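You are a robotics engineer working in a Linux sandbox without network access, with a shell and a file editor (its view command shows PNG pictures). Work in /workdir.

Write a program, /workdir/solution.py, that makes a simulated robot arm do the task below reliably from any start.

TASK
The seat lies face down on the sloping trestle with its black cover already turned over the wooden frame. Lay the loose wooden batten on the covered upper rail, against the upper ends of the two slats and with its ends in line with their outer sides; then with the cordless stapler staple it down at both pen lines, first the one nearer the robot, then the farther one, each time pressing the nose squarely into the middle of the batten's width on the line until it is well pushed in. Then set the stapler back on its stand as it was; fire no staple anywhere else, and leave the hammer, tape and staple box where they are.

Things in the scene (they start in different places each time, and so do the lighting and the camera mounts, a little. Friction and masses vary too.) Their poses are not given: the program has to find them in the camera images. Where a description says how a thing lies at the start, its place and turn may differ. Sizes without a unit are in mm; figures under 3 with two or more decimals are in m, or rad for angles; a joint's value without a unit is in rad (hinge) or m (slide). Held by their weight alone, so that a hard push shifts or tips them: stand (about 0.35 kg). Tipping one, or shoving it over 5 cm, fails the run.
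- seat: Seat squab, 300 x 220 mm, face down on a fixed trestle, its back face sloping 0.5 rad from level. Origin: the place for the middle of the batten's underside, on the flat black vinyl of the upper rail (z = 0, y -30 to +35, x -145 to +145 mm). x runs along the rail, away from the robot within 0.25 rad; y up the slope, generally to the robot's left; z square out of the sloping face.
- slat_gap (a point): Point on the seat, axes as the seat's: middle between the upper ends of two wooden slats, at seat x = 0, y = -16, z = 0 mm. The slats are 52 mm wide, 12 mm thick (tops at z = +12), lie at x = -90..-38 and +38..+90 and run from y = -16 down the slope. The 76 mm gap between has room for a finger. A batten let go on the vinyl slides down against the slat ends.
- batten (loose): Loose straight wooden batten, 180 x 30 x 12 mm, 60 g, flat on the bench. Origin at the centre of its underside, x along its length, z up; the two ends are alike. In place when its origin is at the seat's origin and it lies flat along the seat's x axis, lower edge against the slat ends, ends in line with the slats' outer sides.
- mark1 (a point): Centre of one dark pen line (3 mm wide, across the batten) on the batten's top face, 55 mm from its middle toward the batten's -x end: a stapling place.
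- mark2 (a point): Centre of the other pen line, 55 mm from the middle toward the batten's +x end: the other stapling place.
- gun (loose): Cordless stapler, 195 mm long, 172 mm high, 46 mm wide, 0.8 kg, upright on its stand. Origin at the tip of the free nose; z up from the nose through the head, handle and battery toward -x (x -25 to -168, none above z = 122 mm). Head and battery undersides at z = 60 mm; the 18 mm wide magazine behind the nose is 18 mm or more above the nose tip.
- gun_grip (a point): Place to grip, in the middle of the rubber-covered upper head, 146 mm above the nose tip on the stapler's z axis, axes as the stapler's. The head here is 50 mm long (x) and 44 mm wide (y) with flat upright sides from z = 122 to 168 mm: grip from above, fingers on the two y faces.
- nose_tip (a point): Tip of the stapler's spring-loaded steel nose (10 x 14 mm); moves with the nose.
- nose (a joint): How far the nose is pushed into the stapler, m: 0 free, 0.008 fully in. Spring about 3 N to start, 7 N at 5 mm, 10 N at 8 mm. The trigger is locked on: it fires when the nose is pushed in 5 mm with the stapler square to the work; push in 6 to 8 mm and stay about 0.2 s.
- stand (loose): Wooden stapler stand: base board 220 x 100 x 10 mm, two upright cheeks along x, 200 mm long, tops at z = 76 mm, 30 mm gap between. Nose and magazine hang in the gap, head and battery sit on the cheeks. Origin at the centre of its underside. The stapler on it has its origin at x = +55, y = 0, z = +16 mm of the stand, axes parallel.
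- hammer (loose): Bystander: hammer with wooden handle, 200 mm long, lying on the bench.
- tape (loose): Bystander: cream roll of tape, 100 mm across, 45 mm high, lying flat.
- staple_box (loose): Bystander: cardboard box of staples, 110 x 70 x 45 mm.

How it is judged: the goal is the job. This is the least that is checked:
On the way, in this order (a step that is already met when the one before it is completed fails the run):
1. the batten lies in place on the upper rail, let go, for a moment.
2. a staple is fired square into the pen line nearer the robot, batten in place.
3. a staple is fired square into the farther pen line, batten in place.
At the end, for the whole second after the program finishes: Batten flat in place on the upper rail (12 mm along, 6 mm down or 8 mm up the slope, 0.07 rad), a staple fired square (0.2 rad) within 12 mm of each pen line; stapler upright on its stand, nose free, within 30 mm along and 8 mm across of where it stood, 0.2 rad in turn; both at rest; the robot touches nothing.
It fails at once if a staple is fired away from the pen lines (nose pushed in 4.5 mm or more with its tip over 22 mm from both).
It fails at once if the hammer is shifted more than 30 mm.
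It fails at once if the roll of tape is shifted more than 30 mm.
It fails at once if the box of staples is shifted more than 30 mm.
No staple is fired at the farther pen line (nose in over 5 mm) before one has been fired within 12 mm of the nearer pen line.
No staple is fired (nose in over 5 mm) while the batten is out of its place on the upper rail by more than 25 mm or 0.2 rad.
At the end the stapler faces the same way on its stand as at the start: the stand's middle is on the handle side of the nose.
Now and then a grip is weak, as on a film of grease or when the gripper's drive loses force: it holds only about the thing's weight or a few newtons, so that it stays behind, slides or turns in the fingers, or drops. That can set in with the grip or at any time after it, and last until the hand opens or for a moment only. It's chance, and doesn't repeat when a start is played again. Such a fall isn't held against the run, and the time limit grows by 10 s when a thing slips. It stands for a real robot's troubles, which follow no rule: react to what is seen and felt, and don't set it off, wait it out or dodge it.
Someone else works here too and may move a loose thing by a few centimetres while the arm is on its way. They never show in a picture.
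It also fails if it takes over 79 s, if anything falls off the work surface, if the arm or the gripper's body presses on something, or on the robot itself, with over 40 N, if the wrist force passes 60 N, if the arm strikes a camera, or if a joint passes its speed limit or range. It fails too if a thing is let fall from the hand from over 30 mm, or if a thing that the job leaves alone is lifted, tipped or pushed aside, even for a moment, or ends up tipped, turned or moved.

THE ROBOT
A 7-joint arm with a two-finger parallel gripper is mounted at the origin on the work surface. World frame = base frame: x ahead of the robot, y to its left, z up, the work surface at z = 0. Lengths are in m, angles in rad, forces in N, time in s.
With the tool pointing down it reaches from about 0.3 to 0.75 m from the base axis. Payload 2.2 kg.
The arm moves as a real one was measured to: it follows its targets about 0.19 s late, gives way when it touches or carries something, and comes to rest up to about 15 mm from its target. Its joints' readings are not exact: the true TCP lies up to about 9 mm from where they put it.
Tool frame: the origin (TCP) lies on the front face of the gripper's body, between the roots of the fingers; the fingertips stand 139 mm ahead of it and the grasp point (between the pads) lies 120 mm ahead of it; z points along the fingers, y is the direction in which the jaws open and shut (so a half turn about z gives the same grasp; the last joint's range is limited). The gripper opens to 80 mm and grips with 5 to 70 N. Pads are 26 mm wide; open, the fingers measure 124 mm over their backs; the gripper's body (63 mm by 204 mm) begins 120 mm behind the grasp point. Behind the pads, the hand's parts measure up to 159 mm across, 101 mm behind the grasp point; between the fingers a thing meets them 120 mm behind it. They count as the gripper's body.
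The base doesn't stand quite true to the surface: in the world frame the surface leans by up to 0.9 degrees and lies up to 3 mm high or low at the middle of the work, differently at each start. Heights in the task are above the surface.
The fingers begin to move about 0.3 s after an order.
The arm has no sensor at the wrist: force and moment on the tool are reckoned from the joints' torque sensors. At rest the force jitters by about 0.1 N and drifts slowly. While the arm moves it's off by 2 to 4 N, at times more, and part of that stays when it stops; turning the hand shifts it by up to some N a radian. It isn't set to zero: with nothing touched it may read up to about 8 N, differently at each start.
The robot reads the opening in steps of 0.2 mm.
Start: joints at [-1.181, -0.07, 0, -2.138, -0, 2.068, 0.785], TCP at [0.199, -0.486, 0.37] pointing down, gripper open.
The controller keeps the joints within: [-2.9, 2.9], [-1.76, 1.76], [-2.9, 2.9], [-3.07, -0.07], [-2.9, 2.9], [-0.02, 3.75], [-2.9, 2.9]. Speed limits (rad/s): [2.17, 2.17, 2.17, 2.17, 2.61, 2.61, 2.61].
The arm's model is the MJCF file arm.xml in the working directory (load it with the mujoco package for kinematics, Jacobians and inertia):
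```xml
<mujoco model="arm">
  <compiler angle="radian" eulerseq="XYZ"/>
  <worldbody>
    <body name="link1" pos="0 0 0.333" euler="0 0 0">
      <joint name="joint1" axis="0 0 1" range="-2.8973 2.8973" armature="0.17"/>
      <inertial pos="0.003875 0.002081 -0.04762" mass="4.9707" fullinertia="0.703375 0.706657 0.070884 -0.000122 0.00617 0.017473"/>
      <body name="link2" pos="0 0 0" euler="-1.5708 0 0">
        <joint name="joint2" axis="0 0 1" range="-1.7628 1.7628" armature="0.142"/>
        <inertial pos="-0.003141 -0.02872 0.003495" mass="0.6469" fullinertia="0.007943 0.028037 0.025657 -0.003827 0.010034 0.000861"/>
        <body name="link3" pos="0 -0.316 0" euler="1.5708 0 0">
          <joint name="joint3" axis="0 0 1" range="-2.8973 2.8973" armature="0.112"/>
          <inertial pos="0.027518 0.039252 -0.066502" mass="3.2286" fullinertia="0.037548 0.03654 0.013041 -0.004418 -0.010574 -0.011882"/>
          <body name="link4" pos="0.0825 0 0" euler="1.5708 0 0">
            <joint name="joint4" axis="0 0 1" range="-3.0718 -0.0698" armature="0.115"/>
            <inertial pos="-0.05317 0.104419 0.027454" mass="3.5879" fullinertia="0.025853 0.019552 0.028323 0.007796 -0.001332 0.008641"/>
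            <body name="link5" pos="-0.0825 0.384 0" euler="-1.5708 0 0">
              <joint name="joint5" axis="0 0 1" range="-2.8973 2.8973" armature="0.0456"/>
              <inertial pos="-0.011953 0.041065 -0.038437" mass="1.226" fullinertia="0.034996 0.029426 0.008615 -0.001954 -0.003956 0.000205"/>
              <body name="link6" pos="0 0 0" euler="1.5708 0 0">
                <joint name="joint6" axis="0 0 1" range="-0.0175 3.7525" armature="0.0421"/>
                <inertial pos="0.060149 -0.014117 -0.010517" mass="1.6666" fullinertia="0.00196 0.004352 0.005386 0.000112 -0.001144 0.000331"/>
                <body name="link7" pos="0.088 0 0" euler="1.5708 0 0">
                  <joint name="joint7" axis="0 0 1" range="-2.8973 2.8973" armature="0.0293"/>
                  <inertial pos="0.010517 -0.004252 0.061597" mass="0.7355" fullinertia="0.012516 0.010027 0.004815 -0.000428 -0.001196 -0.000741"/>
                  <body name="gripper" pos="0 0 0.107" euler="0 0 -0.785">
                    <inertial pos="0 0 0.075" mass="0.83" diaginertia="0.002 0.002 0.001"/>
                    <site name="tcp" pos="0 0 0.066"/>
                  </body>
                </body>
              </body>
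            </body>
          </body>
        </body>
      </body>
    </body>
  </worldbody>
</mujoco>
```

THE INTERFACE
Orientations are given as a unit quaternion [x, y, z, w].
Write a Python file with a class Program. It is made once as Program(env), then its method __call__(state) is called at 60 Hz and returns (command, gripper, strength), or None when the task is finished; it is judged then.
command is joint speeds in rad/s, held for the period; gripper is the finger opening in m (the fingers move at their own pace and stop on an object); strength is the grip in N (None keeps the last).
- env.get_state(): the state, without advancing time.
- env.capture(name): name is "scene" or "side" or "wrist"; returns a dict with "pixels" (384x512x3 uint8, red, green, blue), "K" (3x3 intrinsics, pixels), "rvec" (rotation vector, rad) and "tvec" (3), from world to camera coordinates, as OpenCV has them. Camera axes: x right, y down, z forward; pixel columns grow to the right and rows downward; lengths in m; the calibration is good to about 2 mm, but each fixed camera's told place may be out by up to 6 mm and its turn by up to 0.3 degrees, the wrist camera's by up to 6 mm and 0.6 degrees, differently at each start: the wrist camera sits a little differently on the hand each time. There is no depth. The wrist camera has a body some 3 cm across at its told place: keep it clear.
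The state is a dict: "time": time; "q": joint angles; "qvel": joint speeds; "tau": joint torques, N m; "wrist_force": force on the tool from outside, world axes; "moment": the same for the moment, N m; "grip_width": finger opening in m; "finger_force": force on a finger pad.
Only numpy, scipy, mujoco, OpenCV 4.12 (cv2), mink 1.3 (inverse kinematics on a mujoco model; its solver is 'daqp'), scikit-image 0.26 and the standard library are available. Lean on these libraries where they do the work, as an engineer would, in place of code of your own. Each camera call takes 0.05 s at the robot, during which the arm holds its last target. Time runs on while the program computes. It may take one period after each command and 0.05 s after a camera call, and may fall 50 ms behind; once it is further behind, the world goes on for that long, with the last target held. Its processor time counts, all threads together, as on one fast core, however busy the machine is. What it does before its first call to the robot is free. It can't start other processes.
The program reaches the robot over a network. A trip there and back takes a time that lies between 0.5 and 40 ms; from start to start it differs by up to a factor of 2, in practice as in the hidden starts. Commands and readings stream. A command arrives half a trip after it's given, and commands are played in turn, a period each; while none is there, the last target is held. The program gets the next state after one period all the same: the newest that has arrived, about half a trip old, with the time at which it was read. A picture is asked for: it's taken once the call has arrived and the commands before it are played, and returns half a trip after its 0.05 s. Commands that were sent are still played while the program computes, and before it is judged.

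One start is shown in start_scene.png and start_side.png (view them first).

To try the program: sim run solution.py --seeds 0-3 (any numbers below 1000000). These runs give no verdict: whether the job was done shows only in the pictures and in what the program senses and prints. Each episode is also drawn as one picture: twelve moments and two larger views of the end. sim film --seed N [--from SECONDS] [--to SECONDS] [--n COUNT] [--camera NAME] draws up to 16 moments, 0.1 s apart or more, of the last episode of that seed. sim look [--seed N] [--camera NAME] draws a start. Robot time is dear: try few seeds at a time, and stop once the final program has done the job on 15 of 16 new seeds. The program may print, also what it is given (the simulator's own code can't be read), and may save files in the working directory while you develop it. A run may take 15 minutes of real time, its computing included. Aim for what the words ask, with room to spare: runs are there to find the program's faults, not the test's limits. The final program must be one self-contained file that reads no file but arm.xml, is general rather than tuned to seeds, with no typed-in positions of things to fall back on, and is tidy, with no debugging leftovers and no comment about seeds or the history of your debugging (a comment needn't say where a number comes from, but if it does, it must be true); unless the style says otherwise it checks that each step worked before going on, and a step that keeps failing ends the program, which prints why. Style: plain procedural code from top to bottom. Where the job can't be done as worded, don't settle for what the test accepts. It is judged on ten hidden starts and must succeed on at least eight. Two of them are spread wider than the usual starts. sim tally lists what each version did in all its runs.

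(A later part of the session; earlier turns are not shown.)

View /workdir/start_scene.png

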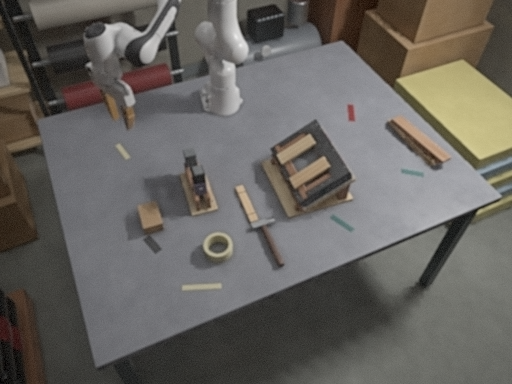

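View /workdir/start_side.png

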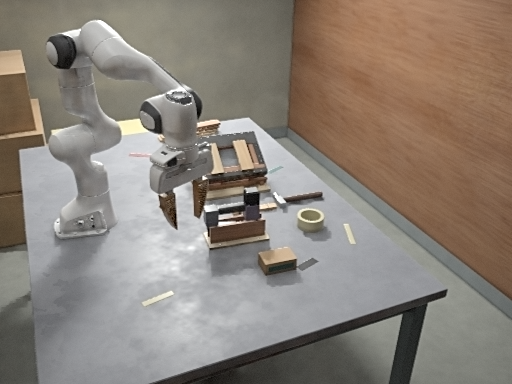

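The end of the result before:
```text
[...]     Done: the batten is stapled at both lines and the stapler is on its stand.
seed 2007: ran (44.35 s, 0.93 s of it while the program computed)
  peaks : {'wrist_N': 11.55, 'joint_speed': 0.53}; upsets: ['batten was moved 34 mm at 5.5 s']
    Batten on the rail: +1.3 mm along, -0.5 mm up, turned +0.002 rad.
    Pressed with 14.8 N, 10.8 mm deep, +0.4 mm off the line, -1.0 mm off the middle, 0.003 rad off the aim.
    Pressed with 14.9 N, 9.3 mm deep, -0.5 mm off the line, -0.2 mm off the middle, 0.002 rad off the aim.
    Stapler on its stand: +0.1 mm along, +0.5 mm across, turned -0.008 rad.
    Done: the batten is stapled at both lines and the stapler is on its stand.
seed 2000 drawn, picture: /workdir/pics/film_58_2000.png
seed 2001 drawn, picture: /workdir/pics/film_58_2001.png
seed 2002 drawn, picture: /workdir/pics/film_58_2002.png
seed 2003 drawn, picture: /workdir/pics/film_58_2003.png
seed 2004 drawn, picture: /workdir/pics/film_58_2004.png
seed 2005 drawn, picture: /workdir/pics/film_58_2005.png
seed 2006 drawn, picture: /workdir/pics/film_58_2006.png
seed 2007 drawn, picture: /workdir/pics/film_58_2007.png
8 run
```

```bash
cd /workdir; sim run solution.py --seeds 2008-2015 | grep -v printed | sed 's/(forces smoothed.*limit)//' | tee dev/f2.txt; python - <<'E'
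import cv2,glob,numpy as np
fs=sorted(glob.glob('/workdir/pics/film_*_20[01][0-9].png'),key=lambda f:f[-8:]);A=[]
for f in fs:
    im=cv2.imread(f);a=np.vstack([np.hstack([im[0:225,0:300],im[450:675,900:1200]]),im[675+60:675+330,600:1200]]);cv2.putText(a,f[-8:-4],(5,245),0,.7,(0,255,255),2);A.append(cv2.resize(a,None,fx=.83,fy=.83,interpolation=cv2.INTER_AREA))
cv2.imwrite('/workdir/pics/m0.png',np.vstack([np.hstack(A[i:i+4]) for i in range(0,16,4)]))
E
```

View /workdir/pics/m0.png

```text
seed 2008: ran (43.53 s, 1.02 s of it while the program computed)
  peaks : {'wrist_N': 11.0, 'joint_speed': 0.47}
    Batten on the rail: +1.3 mm along, -0.6 mm up, turned +0.003 rad.
    Pressed with 14.1 N, 9.4 mm deep, +0.3 mm off the line, +0.1 mm off the middle, 0.000 rad off the aim.
    Pressed with 14.7 N, 8.9 mm deep, +0.5 mm off the line, -0.0 mm off the middle, 0.001 rad off the aim.
    Stapler on its stand: +0.0 mm along, +0.2 mm across, turned -0.002 rad.
    Done: the batten is stapled at both lines and the stapler is on its stand.
seed 2009: ran (43.75 s, 1.0 s of it while the program computed)
  peaks : {'wrist_N': 10.48, 'joint_speed': 0.51}; upsets: ['batten was moved 31 mm at 5.5 s']
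    Batten on the rail: +0.3 mm along, -0.8 mm up, turned +0.000 rad.
    Pressed with 15.8 N, 9.6 mm deep, +0.8 mm off the line, -0.9 mm off the middle, 0.004 rad off the aim.
    Pressed with 14.9 N, 9.0 mm deep, +0.2 mm off the line, -0.4 mm off the middle, 0.000 rad off the aim.
    Stapler on its stand: +0.0 mm along, +0.1 mm across, turned -0.005 rad.
    Done: the batten is stapled at both lines and the stapler is on its stand.
seed 2010: ran (44.43 s, 0.98 s of it while the program computed)
  peaks : {'wrist_N': 10.75, 'joint_speed': 0.53}
    Batten on the rail: +2.2 mm along, -0.6 mm up, turned +0.001 rad.
    Pressed with 14.2 N, 9.3 mm deep, -0.5 mm off the line, -0.1 mm off the middle, 0.003 rad off the aim.
    Pressed with 13.8 N, 10.3 mm deep, -0.3 mm off the line, +0.0 mm off the middle, 0.001 rad off the aim.
    Stapler on its stand: +0.0 mm along, +0.5 mm across, turned -0.012 rad.
    Done: the batten is stapled at both lines and the stapler is on its stand.
seed 2011: ran (43.46 s, 0.99 s of it while the program computed)
  peaks : {'wrist_N': 11.66, 'joint_speed': 0.59}; upsets: ['batten was moved 30 mm at 6.3 s']
    Batten on the rail: -0.0 mm along, -1.2 mm up, turned -0.003 rad.
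    Pressed with 15.1 N, 9.9 mm deep, +0.3 mm off the line, +0.2 mm off the middle, 0.004 rad off the aim.
    Pressed with 14.9 N, 9.3 mm deep, +0.3 mm off the line, -0.4 mm off the middle, 0.002 rad off the aim.
    Stapler on its stand: -0.1 mm along, -0.5 mm across, turned +0.035 rad.
    Done: the batten is stapled at both lines and the stapler is on its stand.
seed 2012: ran (56.57 s, 1.37 s of it while the program computed)
  peaks : {'wrist_N': 11.8, 'joint_speed': 0.51}
    The batten slipped in the fingers.
    Batten on the rail: +1.2 mm along, -0.4 mm up, turned +0.002 rad.
    The grip on the stapler is weak: gripping again.
    Pressed with 14.8 N, 9.7 mm deep, -0.3 mm off the line, -0.6 mm off the middle, 0.003 rad off the aim.
    Pressed with 13.9 N, 6.5 mm deep, -0.4 mm off the line, -0.4 mm off the middle, 0.003 rad off the aim.
    Stapler on its stand: -0.0 mm along, -0.7 mm across, turned +0.037 rad.
    Done: the batten is stapled at both lines and the stapler is on its stand.
seed 2013: ran (56.58 s, 0.92 s of it while the program computed)
  peaks : {'wrist_N': 10.16, 'joint_speed': 0.49}; upsets: ['batten was moved 24 mm at 5.8 s']
    The grip on the batten is weak: gripping again.
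    Batten on the rail: +0.5 mm along, -0.7 mm up, turned +0.002 rad.
    The grip on the stapler is weak: gripping again.
    Pressed with 14.5 N, 9.6 mm deep, +0.4 mm off the line, -0.8 mm off the middle, 0.004 rad off the aim.
    Pressed with 15.1 N, 8.1 mm deep, +0.2 mm off the line, -0.9 mm off the middle, 0.002 rad off the aim.
    Stapler on its stand: -0.0 mm along, +0.2 mm across, turned -0.005 rad.
    Done: the batten is stapled at both lines and the stapler is on its stand.
seed 2014: ran (40.85 s, 0.93 s of it while the program computed)
  peaks : {'wrist_N': 10.44, 'joint_speed': 0.51}; upsets: ['batten was moved 28 mm at 4.9 s']
    Batten on the rail: +1.4 mm along, -0.7 mm up, turned +0.001 rad.
    Pressed with 14.3 N, 9.6 mm deep, +0.5 mm off the line, -0.4 mm off the middle, 0.006 rad off the aim.
    Pressed with 15.2 N, 9.4 mm deep, -0.1 mm off the line, -0.9 mm off the middle, 0.001 rad off the aim.
    Stapler on its stand: -0.0 mm along, +0.3 mm across, turned -0.002 rad.
    Done: the batten is stapled at both lines and the stapler is on its stand.
seed 2015: ran (41.98 s, 1.04 s of it while the program computed)
  peaks : {'wrist_N': 11.42, 'joint_speed': 0.53}; upsets: ['batten was moved 31 mm at 5.3 s']
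    Batten on the rail: +1.4 mm along, -0.5 mm up, turned -0.001 rad.
    Pressed with 14.4 N, 9.4 mm deep, +0.0 mm off the line, -1.0 mm off the middle, 0.002 rad off the aim.
    Pressed with 14.9 N, 10.4 mm deep, -0.3 mm off the line, -0.3 mm off the middle, 0.001 rad off the aim.
    Stapler on its stand: -0.1 mm along, +0.1 mm across, turned -0.003 rad.
    Done: the batten is stapled at both lines and the stapler is on its stand.
seed 2008 drawn, picture: /workdir/pics/film_66_2008.png
seed 2009 drawn, picture: /workdir/pics/film_66_2009.png
seed 2010 drawn, picture: /workdir/pics/film_66_2010.png
seed 2011 drawn, picture: /workdir/pics/film_66_2011.png
seed 2012 drawn, picture: /workdir/pics/film_66_2012.png
seed 2013 drawn, picture: /workdir/pics/film_66_2013.png
seed 2014 drawn, picture: /workdir/pics/film_66_2014.png
seed 2015 drawn, picture: /workdir/pics/film_66_2015.png
8 run
```

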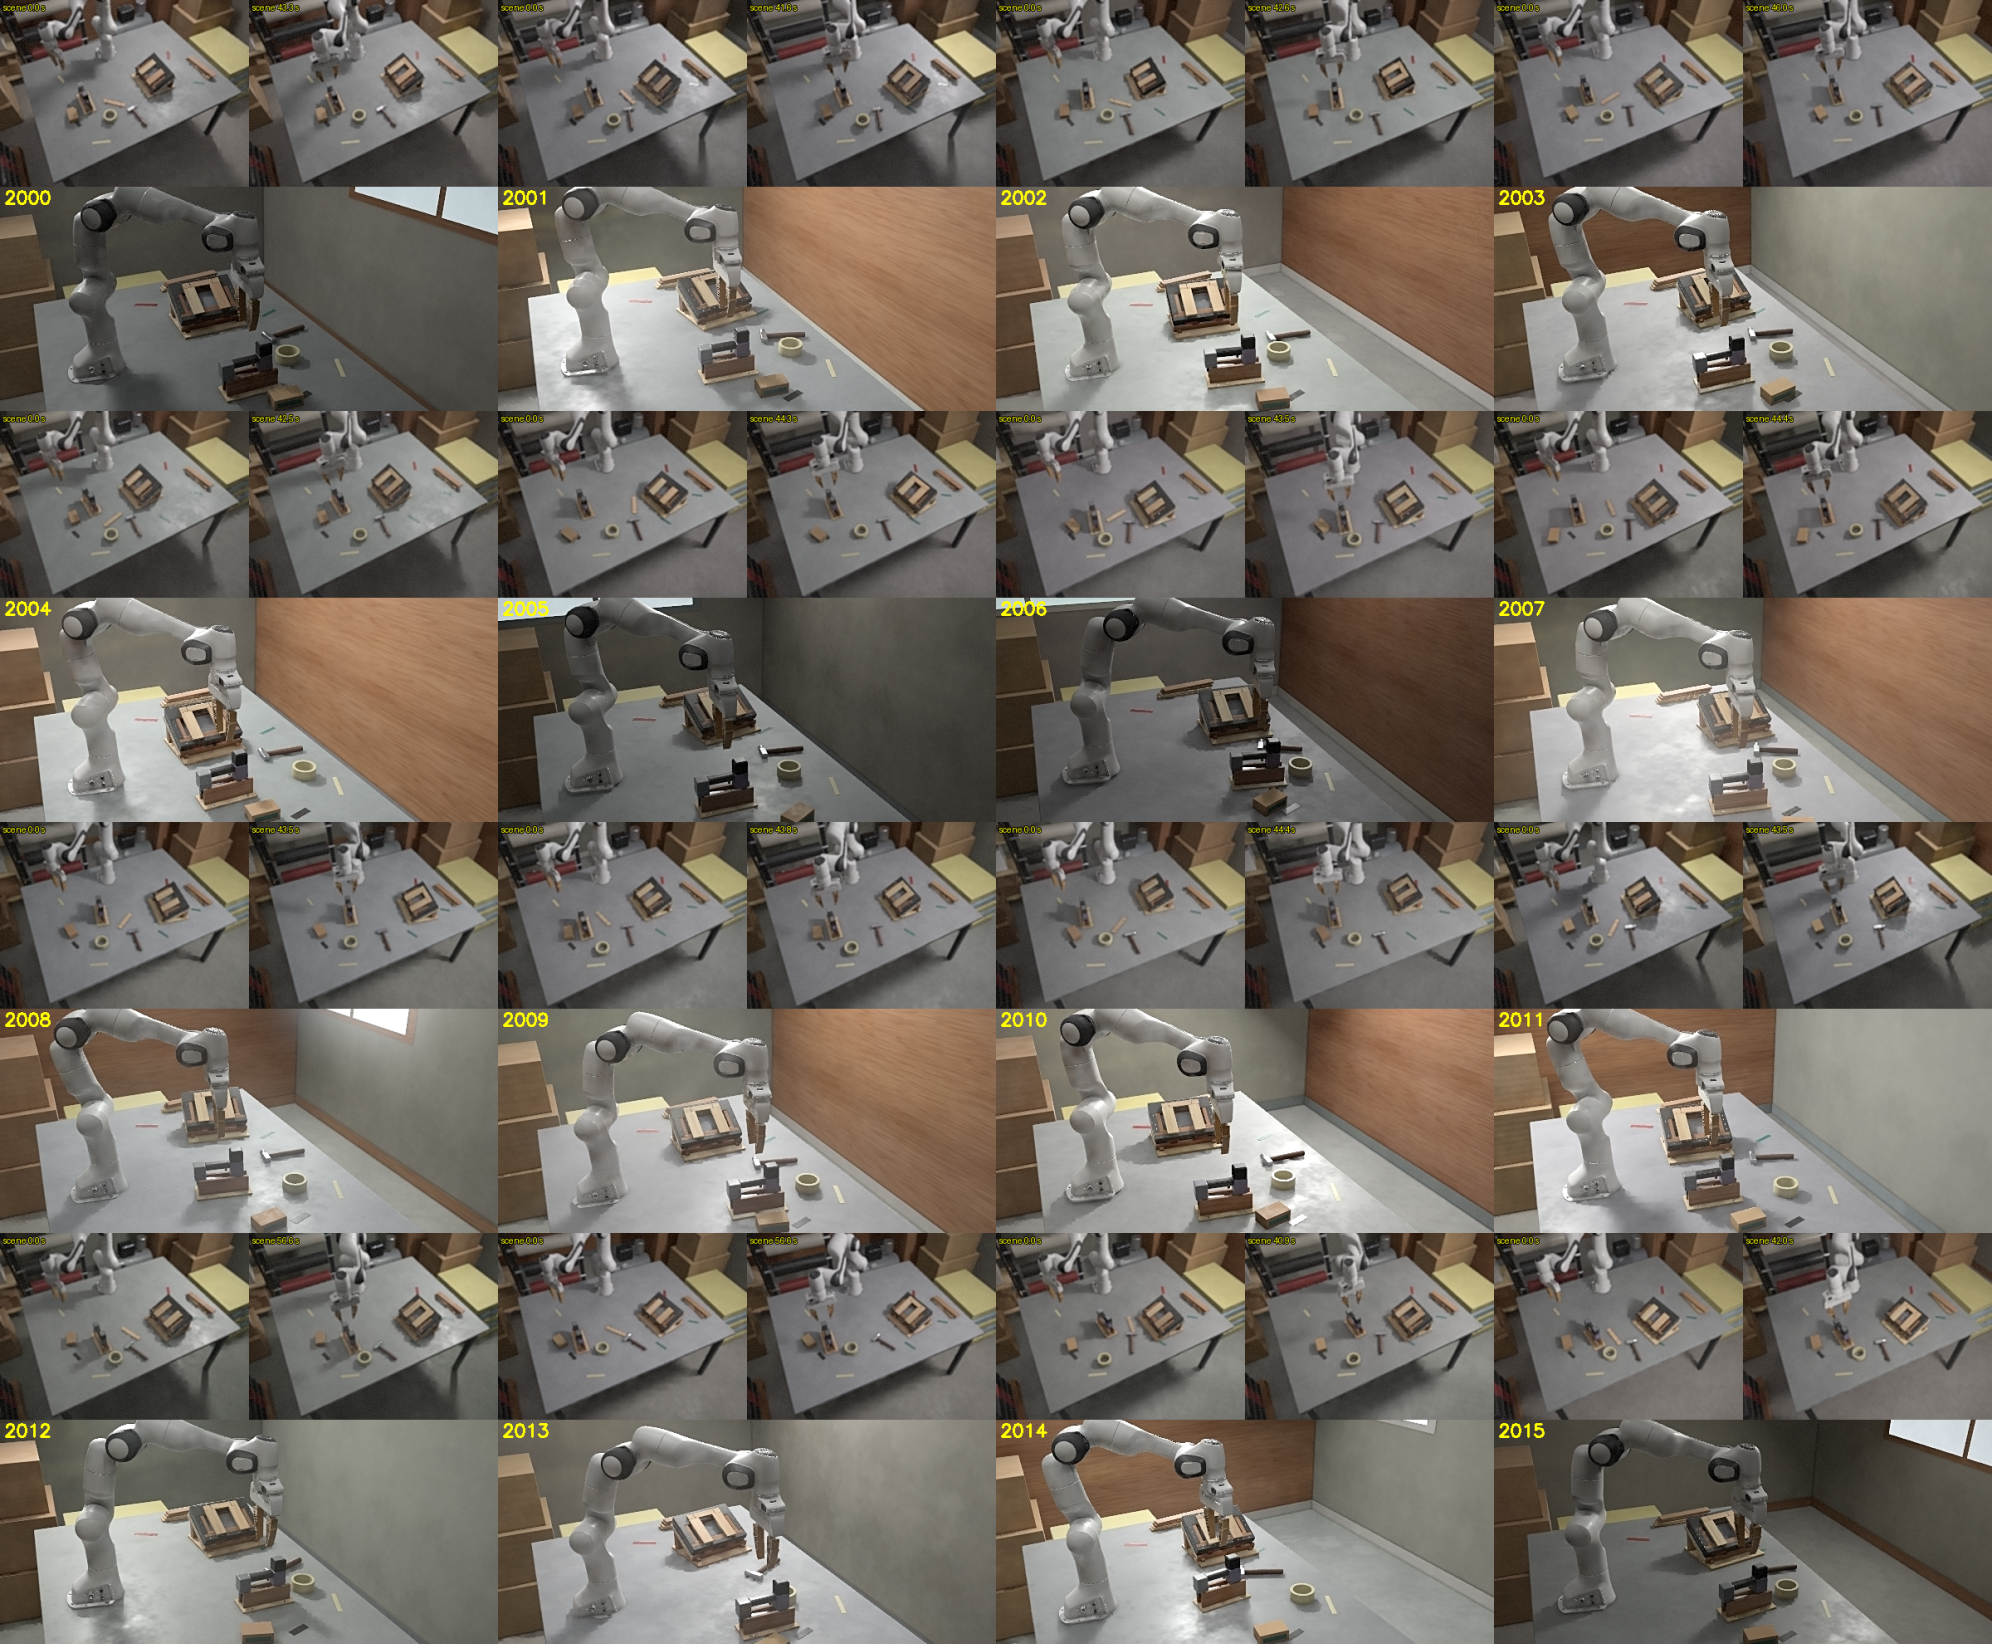

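```bash
cd /workdir && sim tally 2>&1 | tail -60
```

```bash
cd /workdir && python -m py_compile solution.py && wc -l solution.py && grep -nE "open\(|imwrite|np\.save|np\.load|seed|debug|TODO|^import|^from|arm\.xml" solution.py; ls -la --time-style=full-iso solution.py
```

```text
versions 1-5: 12 runs
version 6, dev/run.py: 1 runs, on seeds 3; peak wrist force 14 N, highest fall 0 mm, largest shift of a thing to be left alone 0 mm
version 7, dev/run.py: 4 runs, on seeds 4-7; peak wrist force 13 N, highest fall 54 mm, largest shift of a thing to be left alone 0 mm
version 8, dev/run.py: 1 runs, on seeds 7; peak wrist force 10 N, highest fall 0 mm, largest shift of a thing to be left alone 0 mm
version 9, dev/run.py: 4 runs, on seeds 6-9; peak wrist force 27 N, highest fall 0 mm, largest shift of a thing to be left alone 0 mm
version 10, dev/run.py: 6 runs, on seeds 6,8,10-13; peak wrist force 13 N, highest fall 0 mm, largest shift of a thing to be left alone 0 mm
version 11, dev/run.py: 14 runs, on seeds 14-19,107,111,121-122,132,145-146,154; peak wrist force 12 N, highest fall 0 mm, largest shift of a thing to be left alone 0 mm
version 12, dev/runi.py: 2 runs, on seeds 20-21; peak wrist force 10 N, highest fall 161 mm, largest shift of a thing to be left alone 0 mm
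version 13, dev/runi.py: 2 runs, on seeds 22-23; peak wrist force 21 N, highest fall 55 mm, largest shift of a thing to be left alone 0 mm
version 14, dev/runi.py: 1 runs, on seeds 24; peak wrist force 11 N, highest fall 120 mm, largest shift of a thing to be left alone 0 mm
version 15, dev/runi.py: 1 runs, on seeds 25; peak wrist force 11 N, highest fall 0 mm, largest shift of a thing to be left alone 0 mm
version 16, dev/run.py: 2 runs, on seeds 26-27; peak wrist force 10 N, highest fall 0 mm, largest shift of a thing to be left alone 0 mm
version 17, solution.py as it stands: 16 runs, on seeds 2000-2015; peak wrist force 12 N, highest fall 0 mm, largest shift of a thing to be left alone 0 mm
```

```text
1133 solution.py
6:import itertools
7:from collections import deque
8:from types import SimpleNamespace
10:import cv2
11:import mink
12:import mujoco
13:import numpy as np
14:from scipy.interpolate import CubicSpline
15:from scipy.optimize import least_squares
16:from scipy.spatial.transform import Rotation
403:    model = mujoco.MjModel.from_xml_path("arm.xml")
-rw-r--r-- 1 agent agent 49753 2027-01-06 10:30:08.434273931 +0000 solution.py
```

```bash
cd /tmp/bash_jobs.* && for f in $(grep -lE "seed 7\b" */stdout 2>/dev/null | xargs ls -tr | head -3); do echo "=== $f"; cut -c1-200 $f | head -130; done
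```

```text
=== fef33b2614da
cut: fef33b2614da: Is a directory
```

```bash
cd /tmp/bash_jobs.$UID && for f in $(grep -lE -- "eed ?7\b" ./*/stdout 2>/dev/null | xargs -r ls -tr | head -2); do echo "=== $f"; cut -c1-200 $f | head -150; done; ls | wc -l
```

```text
1
```

```bash
cd /workdir && ls -la --time-style=full-iso . dev | head -80; ls pics | head -100; find . -name "*.log" -o -name "*.txt" | head -30
```

```text
.:
total 604
drwxr-xr-x  5 agent agent   4096 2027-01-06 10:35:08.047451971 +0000 .
drwxr-xr-x 23 root  root    4096 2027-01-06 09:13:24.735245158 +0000 ..
drwxr-xr-x  2 agent agent   4096 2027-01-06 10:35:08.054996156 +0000 __pycache__
-rw-r--r--  1 agent agent   2536 1970-01-01 00:00:00.000000000 +0000 arm.xml
drwxr-xr-x  3 agent agent   4096 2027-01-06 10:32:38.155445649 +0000 dev
drwxr-xr-x  2 agent agent   4096 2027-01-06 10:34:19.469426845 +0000 pics
-rw-r--r--  1 agent agent  49753 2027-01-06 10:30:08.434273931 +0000 solution.py
-rw-r--r--  1 agent agent 281872 1970-01-01 00:00:00.000000000 +0000 start_scene.png
-rw-r--r--  1 agent agent 256493 1970-01-01 00:00:00.000000000 +0000 start_side.png

dev:
total 384
drwxr-xr-x 3 agent agent  4096 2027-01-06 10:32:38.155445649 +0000 .
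drwxr-xr-x 5 agent agent  4096 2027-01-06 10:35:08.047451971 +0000 ..
-rw-r--r-- 1 agent agent 37550 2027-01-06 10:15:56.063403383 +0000 all.txt
-rw-r--r-- 1 agent agent  2106 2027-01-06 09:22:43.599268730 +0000 armsim.py
-rw-r--r-- 1 agent agent  2453 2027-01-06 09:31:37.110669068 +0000 ba.py
-rw-r--r-- 1 agent agent   822 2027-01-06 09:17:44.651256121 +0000 base.py
-rw-r--r-- 1 agent agent   973 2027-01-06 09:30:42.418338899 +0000 cal.py
drwxr-xr-x 2 agent agent  4096 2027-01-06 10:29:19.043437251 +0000 d
-rw-r--r-- 1 agent agent  2224 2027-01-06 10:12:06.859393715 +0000 dbg.py
-rw-r--r-- 1 agent agent  1122 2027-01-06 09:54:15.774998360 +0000 dist.py
-rw-r--r-- 1 agent agent  1261 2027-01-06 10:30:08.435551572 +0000 dist2.py
-rw-r--r-- 1 agent agent  2349 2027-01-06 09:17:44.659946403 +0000 e1.py
-rw-r--r-- 1 agent agent  2084 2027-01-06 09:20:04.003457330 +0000 e2.py
-rw-r--r-- 1 agent agent  2310 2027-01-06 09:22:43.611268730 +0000 e3.py
-rw-r--r-- 1 agent agent  5128 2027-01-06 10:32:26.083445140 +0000 f1.txt
-rw-r--r-- 1 agent agent  5323 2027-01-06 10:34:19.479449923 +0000 f2.txt
-rw-r--r-- 1 agent agent   180 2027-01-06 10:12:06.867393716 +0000 go.sh
-rw-r--r-- 1 agent agent  2115 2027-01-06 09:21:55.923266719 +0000 id.py
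-rw-r--r-- 1 agent agent   424 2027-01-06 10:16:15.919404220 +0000 inj.py
-rw-r--r-- 1 agent agent   212 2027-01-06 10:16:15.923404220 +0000 inj.sh
-rw-r--r-- 1 agent agent  3486 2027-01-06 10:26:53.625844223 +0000 kin.py
-rw-r--r-- 1 agent agent  5888 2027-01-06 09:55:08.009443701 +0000 layouts.npy
-rw-r--r-- 1 agent agent    83 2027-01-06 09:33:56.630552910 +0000 mk.sh
-rw-r--r-- 1 agent agent   279 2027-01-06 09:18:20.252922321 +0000 mont.py
-rw-r--r-- 1 agent agent  6307 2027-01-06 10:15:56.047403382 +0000 out.txt
-rw-r--r-- 1 agent agent   392 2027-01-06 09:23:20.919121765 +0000 p.npy
-rw-r--r-- 1 agent agent 17235 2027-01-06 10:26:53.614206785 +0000 p1.py
-rw-r--r-- 1 agent agent  9827 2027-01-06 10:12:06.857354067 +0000 p2.py
-rw-r--r-- 1 agent agent   157 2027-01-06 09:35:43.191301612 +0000 p2h.py
-rw-r--r-- 1 agent agent 21874 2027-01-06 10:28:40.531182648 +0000 p3.py
-rw-r--r-- 1 agent agent   355 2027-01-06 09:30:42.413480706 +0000 prog.py
-rw-r--r-- 1 agent agent   719 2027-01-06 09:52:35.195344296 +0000 reach.py
-rw-r--r-- 1 agent agent 51668 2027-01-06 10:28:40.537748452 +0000 run.py
-rw-r--r-- 1 agent agent 51294 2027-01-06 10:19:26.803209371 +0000 runi.py
-rw-r--r-- 1 agent agent   705 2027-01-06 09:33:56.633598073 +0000 show.py
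-rw-r--r-- 1 agent agent   722 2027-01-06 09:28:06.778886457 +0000 t1.py
-rw-r--r-- 1 agent agent  1165 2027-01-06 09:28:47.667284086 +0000 t2.py
-rw-r--r-- 1 agent agent  1002 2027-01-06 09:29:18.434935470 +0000 t3.py
-rw-r--r-- 1 agent agent   507 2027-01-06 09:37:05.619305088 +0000 t4.py
-rw-r--r-- 1 agent agent   262 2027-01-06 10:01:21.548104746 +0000 t5.py
-rw-r--r-- 1 agent agent   586 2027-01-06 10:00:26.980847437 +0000 t6.py
-rw-r--r-- 1 agent agent   716 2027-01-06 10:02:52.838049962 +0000 t7.py
-rw-r--r-- 1 agent agent   765 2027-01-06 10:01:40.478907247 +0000 t8.py
-rw-r--r-- 1 agent agent  2232 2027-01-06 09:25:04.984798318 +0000 tri.py
-rw-r--r-- 1 agent agent   644 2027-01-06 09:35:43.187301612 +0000 ts.py
-rw-r--r-- 1 agent agent  1999 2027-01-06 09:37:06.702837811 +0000 tune.py
-rw-r--r-- 1 agent agent   727 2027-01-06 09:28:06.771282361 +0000 vt.py
-rw-r--r-- 1 agent agent  1011 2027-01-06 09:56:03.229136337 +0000 x1.py
film_11_3.png
film_11_4.png
film_12_3.png
film_13_3.png
film_17_4.png
film_17_5.png
film_17_6.png
film_17_7.png
film_18_7.png
film_22_6.png
film_22_7.png
film_22_8.png
film_22_9.png
film_28_10.png
film_28_11.png
film_28_12.png
film_28_13.png
film_28_6.png
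film_28_8.png
film_2_1.png
film_2_2.png
film_34_14.png
film_34_15.png
film_34_16.png
film_34_17.png
film_34_18.png
film_34_19.png
film_42_107.png
film_42_111.png
film_42_121.png
film_42_122.png
film_42_132.png
film_42_145.png
film_42_146.png
film_42_154.png
film_44_20.png
film_44_21.png
film_46_22.png
film_46_23.png
film_47_24.png
film_48_25.png
film_50_26.png
film_50_27.png
film_58_2000.png
film_58_2001.png
film_58_2002.png
film_58_2003.png
film_58_2004.png
film_58_2005.png
film_58_2006.png
film_58_2007.png
film_66_2008.png
film_66_2009.png
film_66_2010.png
film_66_2011.png
film_66_2012.png
film_66_2013.png
film_66_2014.png
film_66_2015.png
film_8_3.png
film_8_4.png
film_8_5.png
film_8_6.png
film_8_7.png
film_8_8.png
film_9_3.png
look_11.png
look_12.png
look_13.png
look_14.png
look_15.png
look_16.png
look_17.png
look_18.png
look_19.png
look_20.png
look_21.png
look_22.png
look_23.png
look_24.png
look_25.png
look_26.png
look_27.png
look_28.png
look_29.png
look_30.png
look_31.png
look_32.png
look_33.png
look_34.png
look_35.png
look_36.png
look_37.png
look_38.png
look_39.png
look_40.png
look_41.png
look_42.png
look_43.png
look_44.png
./dev/f1.txt
./dev/f2.txt
./dev/all.txt
./dev/out.txt
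```

View /workdir/pics/film_17_7.png

```bash
cd /workdir && cat dev/f1.txt dev/f2.txt | cut -c1-170 | tail -70
```

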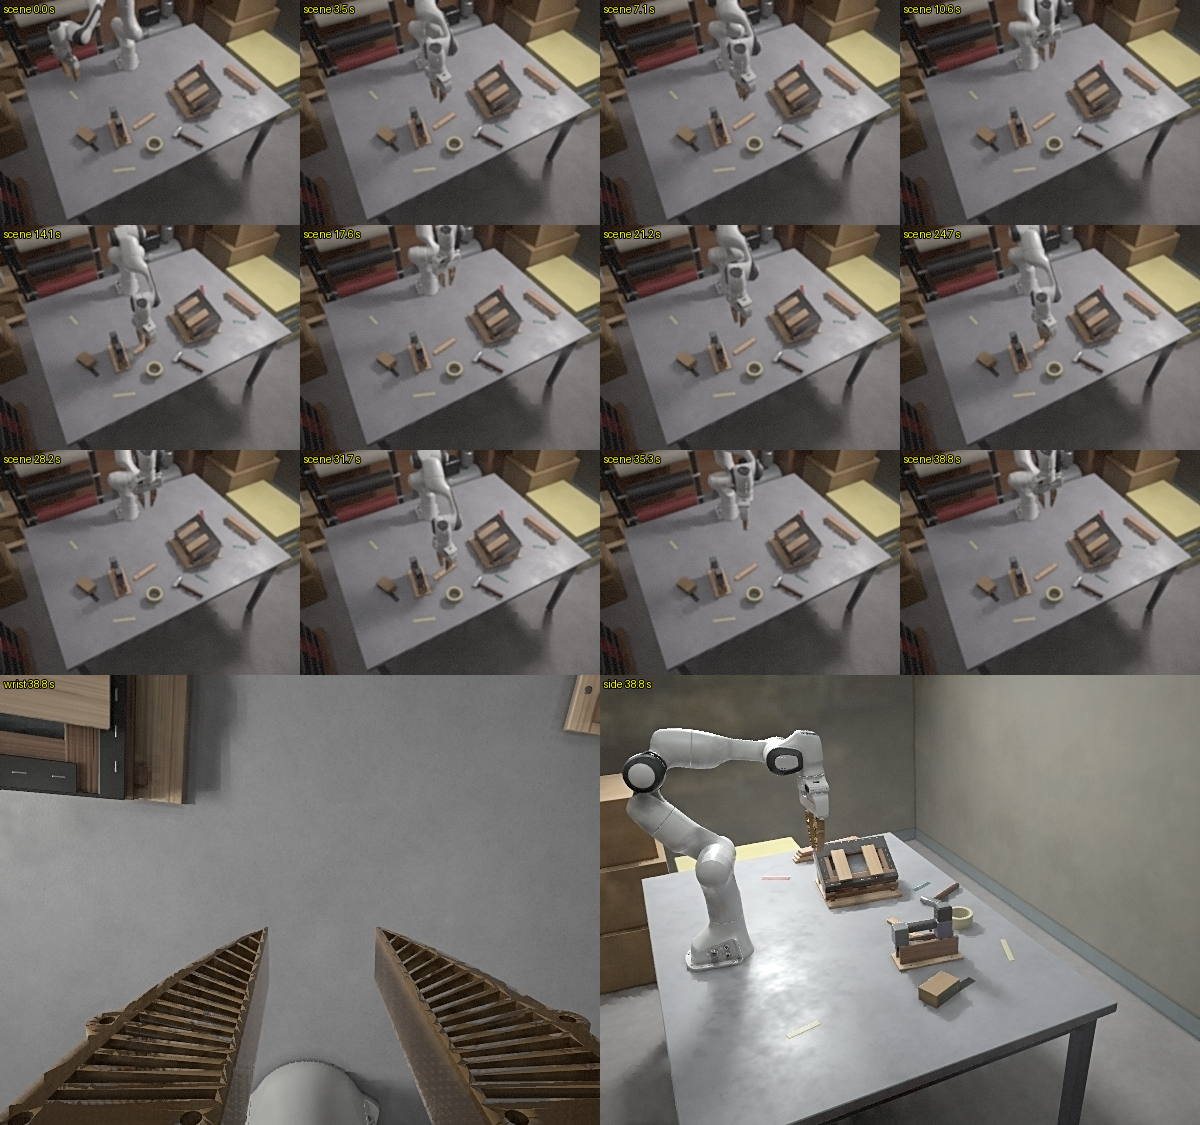

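```text
8 run
seed 2008: ran (43.53 s, 1.02 s of it while the program computed)
  peaks : {'wrist_N': 11.0, 'joint_speed': 0.47}
    Batten on the rail: +1.3 mm along, -0.6 mm up, turned +0.003 rad.
    Pressed with 14.1 N, 9.4 mm deep, +0.3 mm off the line, +0.1 mm off the middle, 0.000 rad off the aim.
    Pressed with 14.7 N, 8.9 mm deep, +0.5 mm off the line, -0.0 mm off the middle, 0.001 rad off the aim.
    Stapler on its stand: +0.0 mm along, +0.2 mm across, turned -0.002 rad.
    Done: the batten is stapled at both lines and the stapler is on its stand.
seed 2009: ran (43.75 s, 1.0 s of it while the program computed)
  peaks : {'wrist_N': 10.48, 'joint_speed': 0.51}; upsets: ['batten was moved 31 mm at 5.5 s']
    Batten on the rail: +0.3 mm along, -0.8 mm up, turned +0.000 rad.
    Pressed with 15.8 N, 9.6 mm deep, +0.8 mm off the line, -0.9 mm off the middle, 0.004 rad off the aim.
    Pressed with 14.9 N, 9.0 mm deep, +0.2 mm off the line, -0.4 mm off the middle, 0.000 rad off the aim.
    Stapler on its stand: +0.0 mm along, +0.1 mm across, turned -0.005 rad.
    Done: the batten is stapled at both lines and the stapler is on its stand.
seed 2010: ran (44.43 s, 0.98 s of it while the program computed)
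  peaks : {'wrist_N': 10.75, 'joint_speed': 0.53}
    Batten on the rail: +2.2 mm along, -0.6 mm up, turned +0.001 rad.
    Pressed with 14.2 N, 9.3 mm deep, -0.5 mm off the line, -0.1 mm off the middle, 0.003 rad off the aim.
    Pressed with 13.8 N, 10.3 mm deep, -0.3 mm off the line, +0.0 mm off the middle, 0.001 rad off the aim.
    Stapler on its stand: +0.0 mm along, +0.5 mm across, turned -0.012 rad.
    Done: the batten is stapled at both lines and the stapler is on its stand.
seed 2011: ran (43.46 s, 0.99 s of it while the program computed)
  peaks : {'wrist_N': 11.66, 'joint_speed': 0.59}; upsets: ['batten was moved 30 mm at 6.3 s']
    Batten on the rail: -0.0 mm along, -1.2 mm up, turned -0.003 rad.
    Pressed with 15.1 N, 9.9 mm deep, +0.3 mm off the line, +0.2 mm off the middle, 0.004 rad off the aim.
    Pressed with 14.9 N, 9.3 mm deep, +0.3 mm off the line, -0.4 mm off the middle, 0.002 rad off the aim.
    Stapler on its stand: -0.1 mm along, -0.5 mm across, turned +0.035 rad.
    Done: the batten is stapled at both lines and the stapler is on its stand.
seed 2012: ran (56.57 s, 1.37 s of it while the program computed)
  peaks : {'wrist_N': 11.8, 'joint_speed': 0.51}
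    The batten slipped in the fingers.
    Batten on the rail: +1.2 mm along, -0.4 mm up, turned +0.002 rad.
    The grip on the stapler is weak: gripping again.
    Pressed with 14.8 N, 9.7 mm deep, -0.3 mm off the line, -0.6 mm off the middle, 0.003 rad off the aim.
    Pressed with 13.9 N, 6.5 mm deep, -0.4 mm off the line, -0.4 mm off the middle, 0.003 rad off the aim.
    Stapler on its stand: -0.0 mm along, -0.7 mm across, turned +0.037 rad.
    Done: the batten is stapled at both lines and the stapler is on its stand.
seed 2013: ran (56.58 s, 0.92 s of it while the program computed)
  peaks : {'wrist_N': 10.16, 'joint_speed': 0.49}; upsets: ['batten was moved 24 mm at 5.8 s']
    The grip on the batten is weak: gripping again.
    Batten on the rail: +0.5 mm along, -0.7 mm up, turned +0.002 rad.
    The grip on the stapler is weak: gripping again.
    Pressed with 14.5 N, 9.6 mm deep, +0.4 mm off the line, -0.8 mm off the middle, 0.004 rad off the aim.
    Pressed with 15.1 N, 8.1 mm deep, +0.2 mm off the line, -0.9 mm off the middle, 0.002 rad off the aim.
    Stapler on its stand: -0.0 mm along, +0.2 mm across, turned -0.005 rad.
    Done: the batten is stapled at both lines and the stapler is on its stand.
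seed 2014: ran (40.85 s, 0.93 s of it while the program computed)
  peaks : {'wrist_N': 10.44, 'joint_speed': 0.51}; upsets: ['batten was moved 28 mm at 4.9 s']
    Batten on the rail: +1.4 mm along, -0.7 mm up, turned +0.001 rad.
    Pressed with 14.3 N, 9.6 mm deep, +0.5 mm off the line, -0.4 mm off the middle, 0.006 rad off the aim.
    Pressed with 15.2 N, 9.4 mm deep, -0.1 mm off the line, -0.9 mm off the middle, 0.001 rad off the aim.
    Stapler on its stand: -0.0 mm along, +0.3 mm across, turned -0.002 rad.
    Done: the batten is stapled at both lines and the stapler is on its stand.
seed 2015: ran (41.98 s, 1.04 s of it while the program computed)
  peaks : {'wrist_N': 11.42, 'joint_speed': 0.53}; upsets: ['batten was moved 31 mm at 5.3 s']
    Batten on the rail: +1.4 mm along, -0.5 mm up, turned -0.001 rad.
    Pressed with 14.4 N, 9.4 mm deep, +0.0 mm off the line, -1.0 mm off the middle, 0.002 rad off the aim.
    Pressed with 14.9 N, 10.4 mm deep, -0.3 mm off the line, -0.3 mm off the middle, 0.001 rad off the aim.
    Stapler on its stand: -0.1 mm along, +0.1 mm across, turned -0.003 rad.
    Done: the batten is stapled at both lines and the stapler is on its stand.
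seed 2008 drawn, picture: /workdir/pics/film_66_2008.png
seed 2009 drawn, picture: /workdir/pics/film_66_2009.png
seed 2010 drawn, picture: /workdir/pics/film_66_2010.png
seed 2011 drawn, picture: /workdir/pics/film_66_2011.png
seed 2012 drawn, picture: /workdir/pics/film_66_2012.png
seed 2013 drawn, picture: /workdir/pics/film_66_2013.png
seed 2014 drawn, picture: /workdir/pics/film_66_2014.png
seed 2015 drawn, picture: /workdir/pics/film_66_2015.png
8 run
```

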